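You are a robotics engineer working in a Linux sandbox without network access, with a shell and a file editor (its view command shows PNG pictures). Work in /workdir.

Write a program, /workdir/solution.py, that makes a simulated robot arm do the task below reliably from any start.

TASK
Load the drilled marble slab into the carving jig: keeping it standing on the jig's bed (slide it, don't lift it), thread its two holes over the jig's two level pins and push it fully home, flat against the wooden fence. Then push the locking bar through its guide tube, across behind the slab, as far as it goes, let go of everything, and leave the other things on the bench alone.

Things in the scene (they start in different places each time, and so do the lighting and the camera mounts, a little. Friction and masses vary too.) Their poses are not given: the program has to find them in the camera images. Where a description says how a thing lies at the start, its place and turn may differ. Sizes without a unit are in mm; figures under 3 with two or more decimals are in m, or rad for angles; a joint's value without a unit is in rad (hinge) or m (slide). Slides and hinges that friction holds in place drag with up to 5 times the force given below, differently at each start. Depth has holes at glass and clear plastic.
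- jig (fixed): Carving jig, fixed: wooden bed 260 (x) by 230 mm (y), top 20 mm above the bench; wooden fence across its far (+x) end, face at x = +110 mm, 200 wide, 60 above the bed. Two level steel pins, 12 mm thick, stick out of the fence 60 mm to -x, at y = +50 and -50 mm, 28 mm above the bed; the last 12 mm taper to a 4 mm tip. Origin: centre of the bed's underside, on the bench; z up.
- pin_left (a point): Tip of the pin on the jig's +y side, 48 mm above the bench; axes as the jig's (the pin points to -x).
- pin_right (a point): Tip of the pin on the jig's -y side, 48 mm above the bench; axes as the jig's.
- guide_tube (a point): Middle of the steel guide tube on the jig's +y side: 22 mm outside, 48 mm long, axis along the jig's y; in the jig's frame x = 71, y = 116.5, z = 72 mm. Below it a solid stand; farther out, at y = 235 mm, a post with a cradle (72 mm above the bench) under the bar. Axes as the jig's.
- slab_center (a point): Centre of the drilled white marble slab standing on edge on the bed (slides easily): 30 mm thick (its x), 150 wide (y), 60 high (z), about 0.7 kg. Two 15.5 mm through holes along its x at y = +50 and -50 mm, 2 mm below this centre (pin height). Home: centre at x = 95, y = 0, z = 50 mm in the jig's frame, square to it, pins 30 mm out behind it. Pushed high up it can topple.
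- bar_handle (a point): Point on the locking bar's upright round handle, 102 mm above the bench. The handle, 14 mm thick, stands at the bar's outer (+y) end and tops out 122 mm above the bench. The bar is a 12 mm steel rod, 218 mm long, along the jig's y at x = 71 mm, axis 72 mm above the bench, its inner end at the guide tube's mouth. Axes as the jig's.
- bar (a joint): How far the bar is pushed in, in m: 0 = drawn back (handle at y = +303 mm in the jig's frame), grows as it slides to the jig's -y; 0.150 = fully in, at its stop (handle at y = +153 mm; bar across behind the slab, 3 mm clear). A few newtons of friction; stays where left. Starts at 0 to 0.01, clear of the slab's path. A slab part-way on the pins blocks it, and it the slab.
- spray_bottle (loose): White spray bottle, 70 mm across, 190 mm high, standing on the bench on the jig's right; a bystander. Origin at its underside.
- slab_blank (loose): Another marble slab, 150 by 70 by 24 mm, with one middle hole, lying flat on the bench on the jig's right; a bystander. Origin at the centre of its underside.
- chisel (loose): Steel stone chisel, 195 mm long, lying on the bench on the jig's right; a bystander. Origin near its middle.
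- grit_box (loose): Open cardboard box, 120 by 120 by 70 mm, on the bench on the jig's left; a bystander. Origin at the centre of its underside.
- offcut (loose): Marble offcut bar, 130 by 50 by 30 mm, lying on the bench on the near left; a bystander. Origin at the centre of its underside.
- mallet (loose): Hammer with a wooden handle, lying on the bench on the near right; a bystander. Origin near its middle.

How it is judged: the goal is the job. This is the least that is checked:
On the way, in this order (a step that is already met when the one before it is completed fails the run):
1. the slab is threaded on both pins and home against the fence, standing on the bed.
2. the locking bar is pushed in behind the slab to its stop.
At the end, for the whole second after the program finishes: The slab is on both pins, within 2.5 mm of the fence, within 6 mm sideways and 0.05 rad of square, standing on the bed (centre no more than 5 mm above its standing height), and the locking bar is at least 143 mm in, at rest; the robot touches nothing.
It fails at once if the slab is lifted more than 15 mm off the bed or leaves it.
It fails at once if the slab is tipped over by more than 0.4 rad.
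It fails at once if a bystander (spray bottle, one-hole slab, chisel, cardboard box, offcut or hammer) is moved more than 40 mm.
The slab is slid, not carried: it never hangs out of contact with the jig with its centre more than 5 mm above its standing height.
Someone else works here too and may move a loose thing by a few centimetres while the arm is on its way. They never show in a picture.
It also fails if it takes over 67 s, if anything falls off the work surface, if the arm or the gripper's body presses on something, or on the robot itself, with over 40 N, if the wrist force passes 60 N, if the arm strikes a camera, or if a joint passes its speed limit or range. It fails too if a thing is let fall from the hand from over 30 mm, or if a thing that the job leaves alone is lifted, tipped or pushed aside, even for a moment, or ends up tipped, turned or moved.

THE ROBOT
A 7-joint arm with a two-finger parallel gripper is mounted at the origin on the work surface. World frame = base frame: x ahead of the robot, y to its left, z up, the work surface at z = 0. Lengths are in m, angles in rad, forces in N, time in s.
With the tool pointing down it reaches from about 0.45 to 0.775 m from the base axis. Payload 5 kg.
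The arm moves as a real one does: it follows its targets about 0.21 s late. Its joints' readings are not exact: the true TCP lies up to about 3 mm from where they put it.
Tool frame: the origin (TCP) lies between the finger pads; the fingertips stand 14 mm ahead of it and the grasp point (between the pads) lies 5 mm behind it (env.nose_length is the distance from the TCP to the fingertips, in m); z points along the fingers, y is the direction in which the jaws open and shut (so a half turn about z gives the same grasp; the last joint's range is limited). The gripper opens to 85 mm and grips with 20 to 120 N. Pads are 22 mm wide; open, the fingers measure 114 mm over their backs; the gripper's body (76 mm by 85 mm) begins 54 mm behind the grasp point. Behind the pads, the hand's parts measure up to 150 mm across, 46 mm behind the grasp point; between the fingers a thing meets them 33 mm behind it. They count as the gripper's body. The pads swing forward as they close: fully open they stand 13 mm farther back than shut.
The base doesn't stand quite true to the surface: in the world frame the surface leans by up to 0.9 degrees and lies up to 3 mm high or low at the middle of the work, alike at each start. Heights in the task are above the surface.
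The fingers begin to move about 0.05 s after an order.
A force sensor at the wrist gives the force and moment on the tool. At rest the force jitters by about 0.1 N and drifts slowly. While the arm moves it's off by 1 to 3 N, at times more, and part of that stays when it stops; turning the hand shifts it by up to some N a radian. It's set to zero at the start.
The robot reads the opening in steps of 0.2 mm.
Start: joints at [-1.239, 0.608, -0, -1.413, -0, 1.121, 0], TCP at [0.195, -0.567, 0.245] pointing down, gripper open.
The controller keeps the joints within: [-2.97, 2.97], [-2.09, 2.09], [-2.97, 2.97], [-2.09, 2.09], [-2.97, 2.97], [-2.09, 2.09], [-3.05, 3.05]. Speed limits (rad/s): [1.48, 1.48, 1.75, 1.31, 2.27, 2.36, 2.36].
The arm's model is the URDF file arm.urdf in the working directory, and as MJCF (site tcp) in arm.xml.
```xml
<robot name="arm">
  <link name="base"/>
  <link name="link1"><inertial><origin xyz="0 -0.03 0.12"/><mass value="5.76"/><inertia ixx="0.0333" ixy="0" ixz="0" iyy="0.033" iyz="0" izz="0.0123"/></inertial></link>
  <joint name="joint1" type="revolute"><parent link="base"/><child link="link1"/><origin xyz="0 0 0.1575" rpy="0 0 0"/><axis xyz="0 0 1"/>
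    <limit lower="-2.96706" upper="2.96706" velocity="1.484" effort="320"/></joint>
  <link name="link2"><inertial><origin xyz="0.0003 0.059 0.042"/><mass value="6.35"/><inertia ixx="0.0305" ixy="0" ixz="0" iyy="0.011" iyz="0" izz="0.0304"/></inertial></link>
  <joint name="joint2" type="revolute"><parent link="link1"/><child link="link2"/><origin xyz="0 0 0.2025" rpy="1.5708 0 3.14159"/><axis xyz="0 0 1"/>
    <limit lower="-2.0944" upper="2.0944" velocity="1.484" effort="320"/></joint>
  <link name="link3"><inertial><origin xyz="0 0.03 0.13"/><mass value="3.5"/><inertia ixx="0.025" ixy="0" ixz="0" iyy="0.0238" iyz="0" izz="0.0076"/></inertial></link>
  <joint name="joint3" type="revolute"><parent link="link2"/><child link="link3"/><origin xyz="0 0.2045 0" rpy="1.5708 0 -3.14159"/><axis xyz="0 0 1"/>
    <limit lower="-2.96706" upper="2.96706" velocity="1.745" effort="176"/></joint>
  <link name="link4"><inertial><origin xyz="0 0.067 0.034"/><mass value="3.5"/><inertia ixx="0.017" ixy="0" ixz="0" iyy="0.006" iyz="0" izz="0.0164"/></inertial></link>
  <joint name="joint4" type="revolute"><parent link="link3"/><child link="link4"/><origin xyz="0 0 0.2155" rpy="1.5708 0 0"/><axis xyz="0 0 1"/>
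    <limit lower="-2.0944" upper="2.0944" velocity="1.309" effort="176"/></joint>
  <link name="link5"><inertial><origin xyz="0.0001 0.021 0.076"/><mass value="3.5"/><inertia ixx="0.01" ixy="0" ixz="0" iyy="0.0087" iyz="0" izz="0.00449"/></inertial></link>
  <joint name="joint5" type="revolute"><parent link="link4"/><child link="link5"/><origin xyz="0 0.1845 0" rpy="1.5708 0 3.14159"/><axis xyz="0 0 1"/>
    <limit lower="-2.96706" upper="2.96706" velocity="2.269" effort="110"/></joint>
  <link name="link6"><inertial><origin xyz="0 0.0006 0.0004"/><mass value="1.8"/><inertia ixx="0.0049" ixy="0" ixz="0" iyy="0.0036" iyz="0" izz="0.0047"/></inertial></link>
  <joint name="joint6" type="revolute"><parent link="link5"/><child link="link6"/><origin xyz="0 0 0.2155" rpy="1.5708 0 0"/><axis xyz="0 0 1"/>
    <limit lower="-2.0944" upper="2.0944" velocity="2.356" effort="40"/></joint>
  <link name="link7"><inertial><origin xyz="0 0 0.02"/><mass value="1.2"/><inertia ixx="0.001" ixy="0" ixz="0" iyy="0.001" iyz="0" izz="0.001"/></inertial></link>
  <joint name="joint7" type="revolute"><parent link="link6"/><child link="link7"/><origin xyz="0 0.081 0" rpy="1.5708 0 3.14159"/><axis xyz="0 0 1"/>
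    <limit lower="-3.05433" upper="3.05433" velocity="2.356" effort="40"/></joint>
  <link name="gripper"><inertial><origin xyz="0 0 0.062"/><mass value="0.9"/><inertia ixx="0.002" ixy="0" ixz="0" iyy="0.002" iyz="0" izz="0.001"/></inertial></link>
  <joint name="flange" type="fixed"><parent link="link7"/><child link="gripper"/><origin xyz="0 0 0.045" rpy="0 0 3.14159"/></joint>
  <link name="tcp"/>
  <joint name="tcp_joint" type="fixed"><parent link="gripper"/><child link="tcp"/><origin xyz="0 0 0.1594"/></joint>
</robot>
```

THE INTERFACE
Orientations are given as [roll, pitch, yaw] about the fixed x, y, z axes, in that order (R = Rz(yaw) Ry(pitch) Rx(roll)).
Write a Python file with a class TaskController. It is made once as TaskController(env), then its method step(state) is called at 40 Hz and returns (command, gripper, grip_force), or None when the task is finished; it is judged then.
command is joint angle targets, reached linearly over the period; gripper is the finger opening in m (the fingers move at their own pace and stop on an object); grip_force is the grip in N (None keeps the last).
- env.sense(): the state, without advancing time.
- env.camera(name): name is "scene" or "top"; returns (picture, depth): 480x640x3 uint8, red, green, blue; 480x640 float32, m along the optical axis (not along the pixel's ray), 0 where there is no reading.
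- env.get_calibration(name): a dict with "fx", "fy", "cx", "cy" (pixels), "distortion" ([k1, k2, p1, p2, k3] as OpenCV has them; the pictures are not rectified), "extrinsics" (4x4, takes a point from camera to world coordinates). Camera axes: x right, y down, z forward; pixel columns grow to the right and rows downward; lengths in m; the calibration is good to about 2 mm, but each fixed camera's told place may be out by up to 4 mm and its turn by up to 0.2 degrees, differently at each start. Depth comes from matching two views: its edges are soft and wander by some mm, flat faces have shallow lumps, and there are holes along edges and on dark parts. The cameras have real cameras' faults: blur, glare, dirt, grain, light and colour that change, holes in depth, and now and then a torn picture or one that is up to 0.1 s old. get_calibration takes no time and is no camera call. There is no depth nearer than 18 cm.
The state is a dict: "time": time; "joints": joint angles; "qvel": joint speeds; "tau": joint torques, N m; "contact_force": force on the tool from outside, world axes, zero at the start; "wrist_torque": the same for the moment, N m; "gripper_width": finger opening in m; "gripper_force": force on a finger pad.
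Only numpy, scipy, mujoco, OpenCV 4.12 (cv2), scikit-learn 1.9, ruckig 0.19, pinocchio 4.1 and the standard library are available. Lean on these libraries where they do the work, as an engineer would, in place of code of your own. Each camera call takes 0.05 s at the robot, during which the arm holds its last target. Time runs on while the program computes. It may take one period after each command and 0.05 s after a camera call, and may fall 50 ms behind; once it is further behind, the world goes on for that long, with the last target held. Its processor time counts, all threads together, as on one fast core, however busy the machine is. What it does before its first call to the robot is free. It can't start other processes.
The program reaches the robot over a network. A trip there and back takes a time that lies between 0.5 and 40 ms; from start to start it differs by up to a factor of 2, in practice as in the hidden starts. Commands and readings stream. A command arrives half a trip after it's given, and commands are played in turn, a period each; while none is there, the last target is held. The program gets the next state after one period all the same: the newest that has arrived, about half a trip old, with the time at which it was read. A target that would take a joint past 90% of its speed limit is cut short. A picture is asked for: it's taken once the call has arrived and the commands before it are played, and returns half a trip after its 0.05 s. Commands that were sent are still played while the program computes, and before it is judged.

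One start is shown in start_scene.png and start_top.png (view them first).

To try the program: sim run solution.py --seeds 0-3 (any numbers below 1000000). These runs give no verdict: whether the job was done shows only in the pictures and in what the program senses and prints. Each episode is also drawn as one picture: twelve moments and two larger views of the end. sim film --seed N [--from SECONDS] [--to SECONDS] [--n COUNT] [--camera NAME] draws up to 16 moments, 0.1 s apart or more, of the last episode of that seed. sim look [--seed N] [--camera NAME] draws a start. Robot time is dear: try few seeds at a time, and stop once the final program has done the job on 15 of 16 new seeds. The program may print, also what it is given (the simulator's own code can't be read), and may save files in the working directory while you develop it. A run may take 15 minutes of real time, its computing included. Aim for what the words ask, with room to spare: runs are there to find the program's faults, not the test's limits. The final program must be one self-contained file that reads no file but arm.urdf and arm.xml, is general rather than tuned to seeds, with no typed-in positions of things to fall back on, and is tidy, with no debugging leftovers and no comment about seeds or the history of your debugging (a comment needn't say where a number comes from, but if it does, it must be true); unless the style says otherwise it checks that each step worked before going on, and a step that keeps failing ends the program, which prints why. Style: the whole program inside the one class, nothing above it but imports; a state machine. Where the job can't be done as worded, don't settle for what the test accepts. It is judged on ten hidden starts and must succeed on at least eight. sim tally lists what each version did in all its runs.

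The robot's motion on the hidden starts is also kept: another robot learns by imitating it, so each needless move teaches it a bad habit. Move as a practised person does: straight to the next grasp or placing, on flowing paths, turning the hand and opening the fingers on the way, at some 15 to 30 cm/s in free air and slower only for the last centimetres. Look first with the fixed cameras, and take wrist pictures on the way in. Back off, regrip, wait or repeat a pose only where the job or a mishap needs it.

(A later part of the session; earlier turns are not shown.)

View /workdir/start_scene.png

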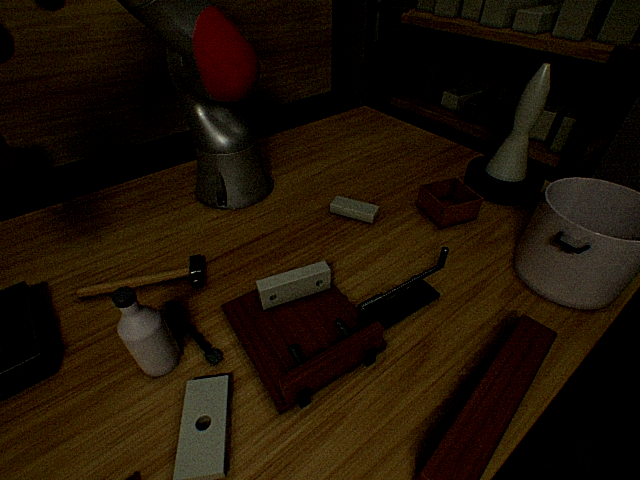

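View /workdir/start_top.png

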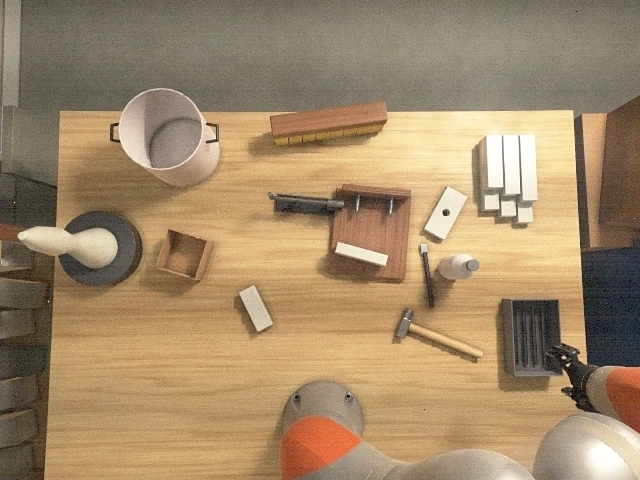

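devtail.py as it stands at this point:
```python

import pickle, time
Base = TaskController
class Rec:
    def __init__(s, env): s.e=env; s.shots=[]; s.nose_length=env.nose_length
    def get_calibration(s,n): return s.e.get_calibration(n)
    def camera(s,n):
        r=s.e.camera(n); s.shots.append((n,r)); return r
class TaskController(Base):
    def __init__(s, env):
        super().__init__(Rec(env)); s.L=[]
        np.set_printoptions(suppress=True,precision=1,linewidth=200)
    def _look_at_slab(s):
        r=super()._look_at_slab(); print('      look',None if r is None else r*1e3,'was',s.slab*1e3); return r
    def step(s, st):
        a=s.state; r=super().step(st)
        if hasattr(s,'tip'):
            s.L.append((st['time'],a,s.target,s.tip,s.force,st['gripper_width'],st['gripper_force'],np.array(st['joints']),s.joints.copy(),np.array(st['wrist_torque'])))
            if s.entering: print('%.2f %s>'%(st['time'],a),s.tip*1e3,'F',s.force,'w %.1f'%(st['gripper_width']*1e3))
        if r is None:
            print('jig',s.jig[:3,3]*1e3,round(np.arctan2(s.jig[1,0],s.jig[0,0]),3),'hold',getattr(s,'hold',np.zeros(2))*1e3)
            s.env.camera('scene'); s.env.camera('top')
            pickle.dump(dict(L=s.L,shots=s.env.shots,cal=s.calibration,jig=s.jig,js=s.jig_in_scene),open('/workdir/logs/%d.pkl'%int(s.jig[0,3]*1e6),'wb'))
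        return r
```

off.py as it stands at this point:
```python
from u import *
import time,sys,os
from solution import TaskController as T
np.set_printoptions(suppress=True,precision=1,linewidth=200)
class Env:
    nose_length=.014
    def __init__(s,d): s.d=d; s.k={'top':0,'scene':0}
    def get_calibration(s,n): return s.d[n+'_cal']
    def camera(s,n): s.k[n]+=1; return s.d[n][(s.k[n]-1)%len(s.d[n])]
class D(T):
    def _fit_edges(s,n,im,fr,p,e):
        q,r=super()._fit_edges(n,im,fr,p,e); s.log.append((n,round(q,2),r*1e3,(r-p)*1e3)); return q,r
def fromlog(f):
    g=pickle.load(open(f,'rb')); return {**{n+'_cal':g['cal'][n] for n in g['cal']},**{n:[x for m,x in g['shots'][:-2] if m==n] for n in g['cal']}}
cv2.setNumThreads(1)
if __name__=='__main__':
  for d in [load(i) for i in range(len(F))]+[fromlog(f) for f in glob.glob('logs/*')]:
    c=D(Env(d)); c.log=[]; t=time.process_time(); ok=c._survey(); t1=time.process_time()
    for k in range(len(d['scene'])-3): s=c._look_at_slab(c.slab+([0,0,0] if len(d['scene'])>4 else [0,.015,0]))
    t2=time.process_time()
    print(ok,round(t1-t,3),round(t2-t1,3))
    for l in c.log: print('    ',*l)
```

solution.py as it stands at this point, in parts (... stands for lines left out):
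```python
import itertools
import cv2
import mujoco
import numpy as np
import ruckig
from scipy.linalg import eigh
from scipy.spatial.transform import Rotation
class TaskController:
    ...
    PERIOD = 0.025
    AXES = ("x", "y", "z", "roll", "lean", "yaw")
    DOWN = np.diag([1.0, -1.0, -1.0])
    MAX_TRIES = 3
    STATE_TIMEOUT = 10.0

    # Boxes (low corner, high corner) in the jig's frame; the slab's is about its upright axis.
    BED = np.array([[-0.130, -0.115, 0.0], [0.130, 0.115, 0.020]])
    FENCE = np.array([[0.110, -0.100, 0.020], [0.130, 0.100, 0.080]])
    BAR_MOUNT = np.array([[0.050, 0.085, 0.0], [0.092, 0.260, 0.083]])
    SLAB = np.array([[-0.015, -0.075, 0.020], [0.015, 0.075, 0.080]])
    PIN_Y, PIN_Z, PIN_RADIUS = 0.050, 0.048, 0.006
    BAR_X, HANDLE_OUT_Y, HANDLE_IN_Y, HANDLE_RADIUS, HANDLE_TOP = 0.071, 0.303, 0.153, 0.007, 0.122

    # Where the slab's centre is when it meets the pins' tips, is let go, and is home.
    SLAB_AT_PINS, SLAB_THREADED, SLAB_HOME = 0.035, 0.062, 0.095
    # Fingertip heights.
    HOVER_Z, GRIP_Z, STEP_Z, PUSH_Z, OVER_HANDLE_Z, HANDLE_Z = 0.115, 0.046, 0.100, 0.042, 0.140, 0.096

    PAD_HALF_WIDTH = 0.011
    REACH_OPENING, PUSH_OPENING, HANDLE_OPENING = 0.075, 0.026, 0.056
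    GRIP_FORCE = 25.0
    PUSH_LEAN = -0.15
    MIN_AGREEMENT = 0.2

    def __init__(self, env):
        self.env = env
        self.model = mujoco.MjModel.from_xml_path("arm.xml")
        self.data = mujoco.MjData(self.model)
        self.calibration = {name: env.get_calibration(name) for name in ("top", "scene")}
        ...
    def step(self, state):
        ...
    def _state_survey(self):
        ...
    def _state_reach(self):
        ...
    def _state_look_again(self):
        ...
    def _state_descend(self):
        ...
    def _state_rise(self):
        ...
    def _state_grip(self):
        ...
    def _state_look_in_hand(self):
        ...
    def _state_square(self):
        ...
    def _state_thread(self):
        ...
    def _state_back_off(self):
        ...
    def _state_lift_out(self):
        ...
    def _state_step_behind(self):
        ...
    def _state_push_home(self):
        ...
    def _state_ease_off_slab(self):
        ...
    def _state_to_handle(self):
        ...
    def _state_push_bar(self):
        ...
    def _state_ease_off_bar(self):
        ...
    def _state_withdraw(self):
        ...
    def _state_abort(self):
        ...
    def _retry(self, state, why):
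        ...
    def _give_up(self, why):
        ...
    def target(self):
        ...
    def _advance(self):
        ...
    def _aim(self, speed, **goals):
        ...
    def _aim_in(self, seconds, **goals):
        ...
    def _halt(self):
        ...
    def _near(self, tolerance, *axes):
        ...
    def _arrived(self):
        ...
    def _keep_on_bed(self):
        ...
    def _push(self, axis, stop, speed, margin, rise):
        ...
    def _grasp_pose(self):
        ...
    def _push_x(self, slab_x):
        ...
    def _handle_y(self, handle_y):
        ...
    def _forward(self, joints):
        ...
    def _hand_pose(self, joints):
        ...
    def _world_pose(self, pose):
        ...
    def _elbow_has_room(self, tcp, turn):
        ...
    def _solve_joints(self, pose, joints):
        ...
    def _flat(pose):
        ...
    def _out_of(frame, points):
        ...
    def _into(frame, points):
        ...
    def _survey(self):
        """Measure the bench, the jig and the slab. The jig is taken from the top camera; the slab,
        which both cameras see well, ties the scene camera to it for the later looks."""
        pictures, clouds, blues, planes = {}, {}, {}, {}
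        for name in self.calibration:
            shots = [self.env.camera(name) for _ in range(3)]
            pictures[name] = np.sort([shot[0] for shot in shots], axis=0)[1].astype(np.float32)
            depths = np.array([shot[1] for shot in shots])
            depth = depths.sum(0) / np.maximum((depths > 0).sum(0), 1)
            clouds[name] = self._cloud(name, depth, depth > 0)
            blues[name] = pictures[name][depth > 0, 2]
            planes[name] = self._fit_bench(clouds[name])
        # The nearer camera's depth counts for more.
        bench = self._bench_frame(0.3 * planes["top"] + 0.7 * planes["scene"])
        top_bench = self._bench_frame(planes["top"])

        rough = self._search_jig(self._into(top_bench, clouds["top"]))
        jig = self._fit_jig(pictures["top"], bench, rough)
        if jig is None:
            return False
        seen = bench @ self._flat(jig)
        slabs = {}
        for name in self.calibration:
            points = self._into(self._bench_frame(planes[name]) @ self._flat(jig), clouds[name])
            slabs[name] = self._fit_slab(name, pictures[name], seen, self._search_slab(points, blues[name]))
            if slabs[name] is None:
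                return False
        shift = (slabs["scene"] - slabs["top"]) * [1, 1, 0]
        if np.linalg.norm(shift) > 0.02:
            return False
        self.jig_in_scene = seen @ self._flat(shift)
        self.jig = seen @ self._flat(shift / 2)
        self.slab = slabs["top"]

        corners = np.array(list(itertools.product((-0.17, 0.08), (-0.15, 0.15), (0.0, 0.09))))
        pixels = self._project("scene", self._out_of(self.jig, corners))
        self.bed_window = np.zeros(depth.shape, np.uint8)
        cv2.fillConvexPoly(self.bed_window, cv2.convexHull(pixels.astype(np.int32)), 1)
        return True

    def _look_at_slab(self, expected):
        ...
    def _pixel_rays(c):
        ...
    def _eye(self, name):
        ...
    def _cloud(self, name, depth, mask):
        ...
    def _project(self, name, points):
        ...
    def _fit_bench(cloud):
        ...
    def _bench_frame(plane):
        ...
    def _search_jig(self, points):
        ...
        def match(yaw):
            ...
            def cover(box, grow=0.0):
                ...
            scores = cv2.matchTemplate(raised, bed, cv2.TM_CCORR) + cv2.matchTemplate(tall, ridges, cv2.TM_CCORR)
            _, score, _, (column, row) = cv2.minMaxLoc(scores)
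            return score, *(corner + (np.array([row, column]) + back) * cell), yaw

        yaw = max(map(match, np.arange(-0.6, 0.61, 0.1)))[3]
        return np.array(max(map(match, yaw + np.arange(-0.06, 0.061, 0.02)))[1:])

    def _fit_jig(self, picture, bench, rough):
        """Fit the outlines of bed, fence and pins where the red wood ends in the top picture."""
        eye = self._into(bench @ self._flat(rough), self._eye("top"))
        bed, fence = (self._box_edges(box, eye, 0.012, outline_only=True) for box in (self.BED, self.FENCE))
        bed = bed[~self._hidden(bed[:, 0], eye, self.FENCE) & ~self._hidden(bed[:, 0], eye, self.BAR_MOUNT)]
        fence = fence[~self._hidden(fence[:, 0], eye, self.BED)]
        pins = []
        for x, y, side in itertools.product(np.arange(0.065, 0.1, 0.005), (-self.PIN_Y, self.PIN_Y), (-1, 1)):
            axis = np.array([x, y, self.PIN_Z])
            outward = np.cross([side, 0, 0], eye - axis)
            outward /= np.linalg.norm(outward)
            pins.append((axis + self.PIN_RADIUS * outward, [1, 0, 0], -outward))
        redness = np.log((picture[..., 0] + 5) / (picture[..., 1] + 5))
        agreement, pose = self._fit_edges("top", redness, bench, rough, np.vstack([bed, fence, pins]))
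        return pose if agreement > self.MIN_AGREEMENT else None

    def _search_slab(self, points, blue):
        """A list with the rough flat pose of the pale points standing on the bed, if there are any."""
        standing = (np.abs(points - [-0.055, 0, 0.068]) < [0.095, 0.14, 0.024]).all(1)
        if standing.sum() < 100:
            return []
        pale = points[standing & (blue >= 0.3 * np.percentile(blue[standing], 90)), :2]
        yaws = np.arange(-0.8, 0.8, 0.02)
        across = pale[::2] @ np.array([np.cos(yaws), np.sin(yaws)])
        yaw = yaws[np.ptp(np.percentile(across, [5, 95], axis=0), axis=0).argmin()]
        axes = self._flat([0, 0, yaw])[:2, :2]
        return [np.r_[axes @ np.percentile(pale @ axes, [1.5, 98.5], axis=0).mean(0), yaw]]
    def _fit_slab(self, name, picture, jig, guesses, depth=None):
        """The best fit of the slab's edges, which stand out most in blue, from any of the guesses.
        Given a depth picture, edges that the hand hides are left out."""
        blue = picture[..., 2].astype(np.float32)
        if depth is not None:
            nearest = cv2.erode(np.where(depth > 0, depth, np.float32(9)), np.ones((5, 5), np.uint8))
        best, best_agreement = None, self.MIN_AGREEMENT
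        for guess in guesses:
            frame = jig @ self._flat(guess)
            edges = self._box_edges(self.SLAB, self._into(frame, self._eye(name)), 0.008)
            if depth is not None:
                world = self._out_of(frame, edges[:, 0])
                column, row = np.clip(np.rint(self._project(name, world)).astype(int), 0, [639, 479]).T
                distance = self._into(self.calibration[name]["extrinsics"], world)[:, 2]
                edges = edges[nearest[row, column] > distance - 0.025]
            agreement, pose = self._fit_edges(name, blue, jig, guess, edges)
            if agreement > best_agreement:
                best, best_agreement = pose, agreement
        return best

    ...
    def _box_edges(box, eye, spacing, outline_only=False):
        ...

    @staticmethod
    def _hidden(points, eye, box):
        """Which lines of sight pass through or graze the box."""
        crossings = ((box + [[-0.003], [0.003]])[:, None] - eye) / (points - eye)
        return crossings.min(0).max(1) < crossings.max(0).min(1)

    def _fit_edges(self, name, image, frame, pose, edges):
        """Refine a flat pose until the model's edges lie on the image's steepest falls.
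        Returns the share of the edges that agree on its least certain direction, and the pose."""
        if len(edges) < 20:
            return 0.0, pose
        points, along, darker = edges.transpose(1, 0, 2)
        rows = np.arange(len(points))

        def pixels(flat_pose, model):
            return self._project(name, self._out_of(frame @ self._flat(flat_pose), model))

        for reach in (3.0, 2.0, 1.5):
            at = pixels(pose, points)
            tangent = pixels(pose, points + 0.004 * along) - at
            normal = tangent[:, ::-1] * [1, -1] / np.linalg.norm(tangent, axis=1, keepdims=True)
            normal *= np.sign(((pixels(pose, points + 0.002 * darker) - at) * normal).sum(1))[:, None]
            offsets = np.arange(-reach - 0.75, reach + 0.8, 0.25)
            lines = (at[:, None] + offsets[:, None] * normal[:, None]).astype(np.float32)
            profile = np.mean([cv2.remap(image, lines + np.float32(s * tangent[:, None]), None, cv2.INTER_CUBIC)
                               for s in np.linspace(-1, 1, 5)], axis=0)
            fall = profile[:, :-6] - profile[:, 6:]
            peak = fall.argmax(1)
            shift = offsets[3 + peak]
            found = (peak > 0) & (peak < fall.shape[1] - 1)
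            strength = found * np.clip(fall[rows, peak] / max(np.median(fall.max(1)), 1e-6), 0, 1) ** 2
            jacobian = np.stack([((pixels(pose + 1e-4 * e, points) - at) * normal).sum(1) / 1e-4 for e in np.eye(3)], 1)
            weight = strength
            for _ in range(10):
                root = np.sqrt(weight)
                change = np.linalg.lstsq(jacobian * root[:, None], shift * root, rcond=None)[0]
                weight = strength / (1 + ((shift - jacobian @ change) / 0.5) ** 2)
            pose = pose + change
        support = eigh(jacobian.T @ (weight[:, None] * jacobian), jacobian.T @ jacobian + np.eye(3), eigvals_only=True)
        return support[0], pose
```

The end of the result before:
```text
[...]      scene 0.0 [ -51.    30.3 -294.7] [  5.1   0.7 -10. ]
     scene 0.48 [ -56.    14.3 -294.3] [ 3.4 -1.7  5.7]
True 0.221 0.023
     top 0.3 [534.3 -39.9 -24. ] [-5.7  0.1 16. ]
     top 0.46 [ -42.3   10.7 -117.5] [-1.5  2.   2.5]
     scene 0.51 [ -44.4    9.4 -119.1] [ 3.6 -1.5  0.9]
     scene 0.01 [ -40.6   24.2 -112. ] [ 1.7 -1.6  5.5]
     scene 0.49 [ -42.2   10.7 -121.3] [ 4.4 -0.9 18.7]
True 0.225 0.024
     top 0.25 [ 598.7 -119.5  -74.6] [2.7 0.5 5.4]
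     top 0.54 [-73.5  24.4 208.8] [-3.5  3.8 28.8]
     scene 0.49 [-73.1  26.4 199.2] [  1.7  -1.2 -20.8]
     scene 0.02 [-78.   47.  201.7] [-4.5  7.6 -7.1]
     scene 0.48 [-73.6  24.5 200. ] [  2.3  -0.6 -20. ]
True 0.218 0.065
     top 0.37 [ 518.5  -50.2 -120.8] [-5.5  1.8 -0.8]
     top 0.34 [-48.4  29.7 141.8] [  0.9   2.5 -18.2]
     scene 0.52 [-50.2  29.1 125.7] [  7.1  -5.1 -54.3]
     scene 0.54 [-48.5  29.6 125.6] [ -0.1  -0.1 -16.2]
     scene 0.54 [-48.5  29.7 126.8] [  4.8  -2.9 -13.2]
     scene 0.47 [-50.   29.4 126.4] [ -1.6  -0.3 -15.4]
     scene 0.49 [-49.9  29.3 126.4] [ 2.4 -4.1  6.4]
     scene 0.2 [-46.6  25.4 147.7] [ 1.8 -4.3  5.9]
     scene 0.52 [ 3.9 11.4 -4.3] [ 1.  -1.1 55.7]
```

```bash
cd /workdir; cat > e2.py <<'E'
exec(open('ed.py').read())
rep("[0.130, 0.100, 0.080]","[0.128, 0.100, 0.080]")
func("_fit_jig",'''
    def _fit_jig(self, picture, bench, rough):
        """Fit the jig to the top picture: the bed's sides, the fence and the pins where the red
        wood ends, and the fence's front edge where its lit top gives way to its darker face."""
        eye = self._into(bench @ self._flat(rough), self._eye("top"))
        bed, fence = (self._box_edges(box, eye, 0.012, outline_only=True) for box in (self.BED, self.FENCE))
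        bed = bed[(bed[:, 1, 0] == 1) & ~self._hidden(bed[:, 0], eye, self.FENCE)
                  & ~self._hidden(bed[:, 0], eye, self.BAR_MOUNT)]
        fence = fence[~self._hidden(fence[:, 0], eye, self.BED)]
        pins = []
        for x, y, side in itertools.product(np.arange(0.065, 0.1, 0.005), (-self.PIN_Y, self.PIN_Y), (-1, 1)):
            axis = np.array([x, y, self.PIN_Z])
            outward = np.cross([side, 0, 0], eye - axis)
            outward /= np.linalg.norm(outward)
            pins.append((axis + self.PIN_RADIUS * outward, [1, 0, 0], -outward))
        front = np.array([([self.FENCE[0, 0], y, self.FENCE[1, 2]], [0, 1, 0], [-1, 0, 0])
                          for y in np.linspace(-0.09, 0.09, 24)])
        red, green = np.log(picture[..., 0] + 5), np.log(picture[..., 1] + 5)
        groups = [(red - green, np.vstack([bed, fence, pins])), (red, front)]
        agreement, pose = self._fit_edges("top", groups, bench, rough)
        return pose if agreement > self.MIN_AGREEMENT else None
''')
rep("self._fit_edges(name, blue, jig, guess, edges)","self._fit_edges(name, [(blue, edges)], jig, guess)")
rep('''    def _fit_edges(self, name, image, frame, pose, edges):
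        """Refine a flat pose until the model's edges lie on the image's steepest falls.
''','''    def _fit_edges(self, name, groups, frame, pose):
        """Refine a flat pose until each group's (image, edges) lie on that image's steepest falls.
''')
rep('''        if len(edges) < 20:
''','''        edges = np.vstack([group for _, group in groups])
        splits = np.cumsum([len(group) for _, group in groups])[:-1]
        if len(edges) < 20:
''')
rep('''            lines = (at[:, None] + offsets[:, None] * normal[:, None]).astype(np.float32)
            profile = np.mean([cv2.remap(image, lines + np.float32(s * tangent[:, None]), None, cv2.INTER_CUBIC)
                               for s in np.linspace(-1, 1, 5)], axis=0)
''','''            lines = at[:, None] + offsets[:, None] * normal[:, None]
            strips = np.hstack([lines + s * tangent[:, None] for s in np.linspace(-1, 1, 5)]).astype(np.float32)
            profile = np.vstack([cv2.remap(image, part, None, cv2.INTER_CUBIC)
                                 for (image, _), part in zip(groups, np.split(strips, splits))])
            profile = profile.reshape(len(points), 5, -1).mean(1)
''')
rep("for reach in (3.0, 2.0, 1.5)","for reach in (4.0, 2.5, 1.5)")
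rep("""            slabs[name] = self._fit_slab(name, pictures[name], seen, self._search_slab(points, blues[name]))
""","""            guesses = self._search_slab(points, blues[name]) + list(slabs.values())
            slabs[name] = self._fit_slab(name, pictures[name], seen, guesses)
""")
rep("MIN_AGREEMENT = 0.2","MIN_AGREEMENT = 0.15")
open('solution.py','w').write(s)
E
python3 e2.py; sed -i 's/def _fit_edges(s,n,im,fr,p,e)/def _fit_edges(s,n,im,fr,p)/; s/(n,im,fr,p,e)/(n,im,fr,p)/' off.py; OMP_NUM_THREADS=1 OPENBLAS_NUM_THREADS=1 python3 off.py
python3 - <<'E'
s=open('devtail.py').read()
s=s.replace("def _look_at_slab(s):","def _look_at_slab(s,e):").replace("_look_at_slab();","_look_at_slab(e);")
s=s.replace("    def step(","""    def _fit_edges(s,*a):
        q,p=super()._fit_edges(*a); s.Q=getattr(s,'Q',[])+[round(float(q),2)]; return q,p
    def step(""").replace("print('jig',","print(s.Q,'jig',")
open('devtail.py','w').write(s)
E
```

```text
True 0.569 0.023
     top 0.37 [555.6  -9.4 120.8] [-0.4  2.6  0.8]
     top 0.5 [-68.6  -6.1 -48.9] [-1.3  2.4 -8.9]
     scene 0.41 [-64.6 -11.4 -51.7] [ 6.  -2.8  8.3]
     scene 0.43 [-64.6 -11.5 -51.9] [ 4.  -5.3 -3. ]
     scene 0.06 [-67.6  18.2 -50.5] [ 1.   9.4 -1.7]
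     scene 0.42 [-68.7  -5.8 -51.9] [  3.9  -2.4 -11.9]
True 0.376 0.022
     top 0.22 [ 521.5  -50.1 -125.9] [-2.5 -2.1 14.1]
     top 0.33 [-51.5  29.2 146. ] [  0.5   1.1 -14. ]
     scene 0.53 [-53.2  28.5 131.1] [ 8.5 -4.9 11.1]
     scene 0.54 [-53.2  28.5 131.7] [ -1.7  -0.7 -14.3]
     scene 0.01 [-52.9  41.7 131.8] [ -1.4  -2.5 -14.1]
     scene 0.52 [-51.5  29.  128.7] [  3.9  -0.7 -11.3]
True 0.236 0.022
     top 0.3 [592.5 -18.3  24.2] [ 0.5 -2.3  4.2]
     top 0.51 [ -77.1   -4.2 -221.2] [-1.3  0.2 -1.2]
     scene 0.48 [ -77.2   -2.5 -217.9] [ 6.7 -3.8  2.1]
     scene 0.49 [ -77.2   -2.5 -218.2] [-0.1  1.6  2.9]
     scene 0.03 [ -71.8   16.4 -220.7] [5.4 5.6 0.5]
     scene 0.48 [ -77.1   -4.2 -218.4] [  4.4  -2.7 -18.4]
True 0.224 0.023
     top 0.25 [547.2 -88.8 -62.3] [-0.8 -0.8 -2.3]
     top 0.52 [ -78.    -7.5 -286. ] [-2.9  0.4 14. ]
     scene 0.44 [ -79.1   -8.  -291.4] [  8.1  -3.1 -11.4]
     scene 0.43 [ -79.1   -8.1 -290.6] [-1.1 -0.6 -4.6]
     scene 0.01 [ -74.5    3.5 -281.6] [ 3.5 -4.   4.4]
     scene 0.44 [ -78.1   -7.5 -287. ] [ 3.  -3.3 -7. ]
True 0.229 0.022
     top 0.24 [ 499.8  -50.6 -116. ] [-0.2  1.4  4. ]
     top 0.66 [ -58.3   -7.9 -211.9] [-1.3 -1.5  8.1]
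     scene 0.5 [ -61.    -7.3 -220.9] [  5.5  -1.8 -40.9]
     scene 0.51 [ -61.1   -7.3 -221.5] [-2.8  0.6 -9.6]
     scene 0.0 [ -54.    11.9 -216.6] [ 4.4  4.8 -4.7]
     scene 0.49 [ -58.1   -8.3 -219.3] [  4.   -3.5 -19.3]
True 0.25 0.022
     top 0.22 [ 490.5  -65.9 -112.5] [-1.5  2.1  7.5]
     top 0.66 [ -59.2   14.9 -286.5] [ 0.  -2.  -6.5]
     scene 0.45 [ -63.6   14.8 -297.7] [ 10.4  -3.9 -17.7]
     scene 0.45 [ -63.6   14.8 -295. ] [-4.5 -0.1 -8.5]
     scene 0.0 [ -54.1   30.6 -297.6] [  5.1   0.7 -11.1]
     scene 0.48 [ -59.2   14.7 -297.2] [ 3.4 -1.7  2.8]
True 0.257 0.023
     top 0.24 [537.3 -39.7 -25.8] [-2.7  0.3 14.2]
     top 0.44 [ -45.4   10.3 -115.8] [-1.5  2.   4.2]
     scene 0.5 [ -47.5    9.1 -119.6] [ 3.6 -1.4  0.4]
     scene 0.5 [ -47.4    9.  -120.3] [-2.  -1.2 -4.4]
     scene 0.01 [ -43.7   23.6 -109.6] [ 1.7 -1.7  6.2]
     scene 0.49 [ -45.5   10.2 -118.9] [ 4.3 -0.8  1.1]
True 0.235 0.024
     top 0.3 [ 594.9 -119.5  -72.3] [-1.1  0.5  7.7]
     top 0.54 [-69.6  24.9 205.1] [-3.4  3.9 25.1]
     scene 0.48 [-69.3  26.9 197.3] [  1.6  -1.2 -22.7]
     scene 0.49 [-69.3  26.9 197.3] [ 0.3  2.  -7.8]
     scene 0.02 [-74.1  47.6 197. ] [-4.4  7.7 -8.1]
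     scene 0.48 [-69.7  25.  197.7] [  2.3  -0.6 -22.3]
True 0.233 0.069
     top 0.21 [ 521.5  -50.1 -126.1] [-2.5  1.9 -6.1]
     top 0.35 [-51.5  28.9 146.8] [  0.7   2.5 -33.2]
     scene 0.5 [-53.3  28.4 128.9] [  7.1  -5.  -51.1]
     scene 0.52 [-53.3  28.4 130.4] [ -1.8  -0.5 -16.4]
     scene 0.54 [-51.5  28.9 131.1] [ -0.   -0.1 -15.7]
     scene 0.55 [-51.5  28.9 131.7] [  4.3  -3.  -28.3]
     scene 0.47 [-53.   28.6 131.7] [ -1.6  -0.4 -15.1]
     scene 0.48 [-53.   28.6 131.2] [ 2.4 -4.  11.2]
     scene 0.16 [-53.1  27.5  97.9] [ -1.7  -1.4 -48.9]
     scene 0.52 [ 1.  11.   0.2] [ 1.2 -1.1 60.2]
```

```bash
cd /workdir; cat > e3.py <<'E'
exec(open('ed.py').read())
rep("""            strength = found * np.clip(fall[rows, peak] / max(np.median(fall.max(1)), 1e-6), 0, 1) ** 2
""","""            steepness = np.hstack([part / max(np.median(part), 1e-6) for part in np.split(fall.max(1), splits)])
            strength = found * np.clip(steepness, 0, 1) ** 2
""")
rep("        rows = np.arange(len(points))\n","")
open('solution.py','w').write(s)
E
python3 e3.py;  OMP_NUM_THREADS=1 OPENBLAS_NUM_THREADS=1 python3 off.py | grep -A1 True | grep top
cat solution.py devtail.py > dev.py; sim run dev.py --seeds 0-3
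```

```text
     top 0.44 [555.7  -9.3 120.6] [-0.3  2.7  0.6]
     top 0.32 [ 521.6  -50.4 -124.1] [-2.4 -2.4 15.9]
     top 0.39 [592.4 -18.2  23.4] [ 0.4 -2.2  3.4]
     top 0.34 [547.2 -88.7 -62.6] [-0.8 -0.7 -2.6]
     top 0.35 [ 499.7  -50.8 -114.1] [-0.3  1.2  5.9]
     top 0.43 [ 490.5  -65.8 -113.5] [-1.5  2.2  6.5]
     top 0.32 [537.4 -39.9 -24.8] [-2.6  0.1 15.2]
     top 0.46 [ 594.9 -119.4  -72.5] [-1.1  0.6  7.5]
     top 0.33 [ 521.5  -50.4 -124. ] [-2.5  1.6 -4. ]
seed 0: ran (19.08 s, 0.89 s of it while the program computed)
  peaks (forces smoothed over 0.04 s; joint_speed as a share of its limit): {'wrist_N': 20.85, 'joint_speed': 0.75}
  printed:
    3.58 reach> [  -50.7    12.9   166.6     0.1    -0.1 -1424.2] F [ 0.3  0.9 -0.2] w 75.1
          look [-51.5  29.4 128.5] was [-51.5  29.4 144.9]
    3.60 look_again> [  -50.8    15.8   162.6     0.1    -0.1 -1424.4] F [-0.6  1.2 -1.3] w 75.1
    4.46 descend> [  -51.4    29.4    57.     -0.      0.3 -1442.2] F [ 0.7  0.4 -1.4] w 75.1
    4.93 grip> [  -51.3    29.4    46.3     0.     -0.4 -1442.2] F [-2.1 -0.2 13.6] w 29.7
          look [-53.1  29.1 130.5] was [-51.5  29.4 128.5]
    4.96 look_in_hand> [  -51.3    29.4    46.3     0.     -0.4 -1442.2] F [-2.2 -0.2 14.2] w 29.7
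    5.92 square> [    1.      3.4    46.7     0.1     0.8 -1559.6] F [-4.8  1.3 10.4] w 29.7
    7.90 thread> [   60.9     0.3    46.7    -0.      0.6 -1570.8] F [-2.5  0.5  1.9] w 32.8
    8.47 lift_out> [   64.      0.3    60.9    -0.      0.4 -1570.8] F [-0.3 -0.4 -0.6] w 39.8
    9.93 step_behind> [  22.     0.3   78.3   -0.  -150.2  -61.2] F [-1.   0.1 -0.2] w 26.1
    11.35 push_home> [  71.7    0.4   41.8    0.  -148.1    0. ] F [-14.3   0.5   7. ] w 26.1
    13.82 to_handle> [  73.   295.   126.5    0.2 -148.4    0.1] F [-1.6 -0.4  0.2] w 56.0
    16.05 push_bar> [  72.7  132.    96.     1.1 -148.2    0.9] F [-2.7 15.1 -1.4] w 56.0
    Done: the slab is home and the bar is at its stop.
    17.20 withdraw> [  72.8  144.   160.     1.2 -148.5    0.9] F [-0.7 -0.4 -0.2] w 56.0
    [0.33, 0.35, 0.5, 0.52, 0.54, 0.53, 0.47, 0.53] jig [520.6 -50.6  -0.6] -0.124 hold [1.8 0.3]
seed 1: ran (19.1 s, 0.44 s of it while the program computed)
  peaks (forces smoothed over 0.04 s; joint_speed as a share of its limit): {'wrist_N': 24.16, 'joint_speed': 0.76}
  printed:
    3.49 reach> [  -68.4   -24.9   166.4     0.1    -0.1 -1616.2] F [ 0.   0.9 -1.1] w 75.1
          look [-68.6  -6.6 -52. ] was [-68.6  -6.4 -47.5]
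    3.52 look_again> [  -68.3   -21.8   162.4     0.1    -0.  -1616.5] F [-1.5  1.7  0.2] w 75.1
    4.38 descend> [  -68.5    -6.7    57.1     0.1     0.3 -1622.8] F [-0.1  0.7 -0.5] w 75.1
    4.86 grip> [  -68.7    -6.6    46.3     0.      0.3 -1622.8] F [-3.9  0.9 12.5] w 29.7
          look [-68.4  -6.6 -49.6] was [-68.6  -6.6 -52. ]
    4.88 look_in_hand> [  -68.7    -6.6    46.3     0.      0.3 -1622.8] F [-4.1  0.9 12.9] w 29.7
    6.00 square> [   -1.1    -0.3    46.5     0.      0.6 -1572.9] F [-3.9 -0.6  2.7] w 29.7
    7.97 thread> [   58.9    -0.     46.5     0.      0.6 -1570.8] F [-2.2 -0.1  2. ] w 32.8
    8.55 lift_out> [   61.9    -0.     60.7     0.1     0.4 -1570.8] F [-0.3  0.7 -0.7] w 39.8
    10.00 step_behind> [  19.9   -0.1   78.3   -0.  -150.2  -61.1] F [1.1 1.1 0.3] w 26.1
    11.47 push_home> [  70.2   -0.1   41.8    0.1 -148.1   -0. ] F [-12.9  -0.2   7.5] w 26.1
    13.95 to_handle> [  70.9  295.   126.5    0.3 -148.4    0.1] F [-0.1  1.4  0.6] w 56.0
    16.52 push_bar> [  71.3  128.2   96.4    1.7 -149.8    1. ] F [ 4.3 20.   2.5] w 56.0
    Done: the slab is home and the bar is at its stop.
    17.68 withdraw> [  71.4  140.1  160.     1.7 -150.     1. ] F [0.1 0.8 0.2] w 56.0
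    [0.45, 0.5, 0.41, 0.41, 0.43, 0.42, 0.1, 0.32] jig [557.9 -11.5  -3.6] 0.12 hold [-0.3 -0. ]
seed 2: ran (19.06 s, 0.78 s of it while the program computed)
  peaks (forces smoothed over 0.04 s; joint_speed as a share of its limit): {'wrist_N': 26.54, 'joint_speed': 0.75}
  printed:
    3.33 reach> [  -58.4    -0.3   166.1     0.1    -0.1 -1854. ] F [0.5 0.4 0.2] w 75.1
          look [ -59.5   14.7 -294. ] was [ -59.2   14.8 -287.6]
    3.35 look_again> [  -58.5     2.4   162.1     0.1    -0.1 -1854.8] F [0.9 0.3 0.8] w 75.1
    4.22 descend> [  -59.3    14.7    57.4    -0.      0.3 -1864.8] F [-0.1  0.1 -0.8] w 75.1
    4.69 grip> [  -59.2    14.7    46.4    -0.     -0.5 -1864.7] F [-1.6 -0.7 18. ] w 29.7
          look [ -61.5   15.5 -296.1] was [ -59.5   14.7 -294. ]
    4.72 look_in_hand> [  -59.2    14.7    46.4    -0.     -0.5 -1864.7] F [-1.8 -0.7 18.5] w 29.7
    5.76 square> [    0.3     0.2    46.7     0.      1.1 -1601.5] F [-4.9 -0.7  7.1] w 29.7
    7.73 thread> [   61.3    -0.8    46.8     0.      0.9 -1570.8] F [-3.9 -0.4  2.2] w 32.8
    8.31 lift_out> [   64.5    -0.8    61.      0.      0.4 -1570.8] F [-0.1  0.3 -1.5] w 39.8
    9.76 step_behind> [  22.5   -0.8   78.3   -0.  -150.2  -61.1] F [-0.3 -0.6 -0.2] w 26.1
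    11.13 push_home> [  71.4   -0.8   41.8    0.  -147.9   -0. ] F [-14.1  -0.    8.7] w 26.1
    13.61 to_handle> [  73.5  295.   126.5    0.2 -148.2    0.1] F [-0.1 -0.6  0.7] w 56.0
    16.03 push_bar> [  73.4  130.1   96.2    1.8 -148.6    1.4] F [-2.6 21.8  4.2] w 56.0
    Done: the slab is home and the bar is at its stop.
    17.18 withdraw> [  73.6  142.   160.     1.8 -148.9    1.4] F [-0.7 -0.3  0. ] w 56.0
    [0.47, 0.65, 0.46, 0.45, 0.47, 0.48, 0.44, 0.46] jig [488.3 -65.7   0.7] -0.113 hold [ 2.3 -0.8]
seed 3: ran (19.42 s, 0.89 s of it while the program computed)
  peaks (forces smoothed over 0.04 s; joint_speed as a share of its limit): {'wrist_N': 28.46, 'joint_speed': 0.75}
  printed:
    3.58 reach> [  -76.7   -25.8   165.3     0.1    -0.1 -1783.9] F [-0.9  1.1 -0.1] w 75.1
          look [ -77.1   -4.2 -214.2] was [ -77.1   -4.3 -218.3]
    3.61 look_again> [  -76.6   -22.3   161.4     0.1    -0.1 -1784.8] F [-0.3  1.2 -0.3] w 75.1
    4.50 descend> [  -77.     -4.3    56.      0.      0.3 -1785. ] F [-0.4 -0.1 -1.2] w 75.1
    4.97 grip> [  -76.9    -4.3    46.3    -0.     -0.2 -1785. ] F [-1.1  0.1  8.1] w 29.7
          look [ -77.8   -3.7 -213.8] was [ -77.1   -4.2 -214.2]
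    5.00 look_in_hand> [  -76.9    -4.3    46.3    -0.     -0.2 -1785. ] F [-1.3  0.1  8.5] w 29.7
    6.22 square> [    0.4    -0.6    46.6    -0.      0.7 -1580.5] F [-5.4 -0.4  5.2] w 29.7
    8.19 thread> [   60.     -0.5    46.6     0.      0.7 -1570.8] F [-3.4 -0.8  1. ] w 32.8
    8.77 lift_out> [   63.1    -0.5    60.8     0.      0.4 -1570.8] F [-0.5  0.4 -1.4] w 39.8
    10.22 step_behind> [  21.1   -0.5   78.2   -0.  -150.1  -61.2] F [-0.3 -0.4 -0.3] w 26.1
    11.62 push_home> [  70.4   -0.5   41.8    0.  -147.8   -0. ] F [-15.4  -0.2   7.8] w 26.1
    14.09 to_handle> [  72.1  295.   126.5    0.2 -148.1    0.1] F [-1.2  0.2  0. ] w 56.0
    16.39 push_bar> [  72.   132.1   96.1    2.3 -148.6    1.5] F [ 0.9 24.  -2.1] w 56.0
    Done: the slab is home and the bar is at its stop.
    17.57 withdraw> [  72.1  144.   160.     2.4 -148.8    1.5] F [-0.2  0.1 -0.4] w 56.0
    [0.39, 0.53, 0.49, 0.49, 0.47, 0.4, 0.44, 0.45] jig [592.3 -17.5  -1.2] 0.021 hold [ 0.9 -0.5]
seed 0 drawn, picture: /workdir/pics/film_13_0.png
seed 1 drawn, picture: /workdir/pics/film_13_1.png
seed 2 drawn, picture: /workdir/pics/film_13_2.png
seed 3 drawn, picture: /workdir/pics/film_13_3.png
4 run
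```

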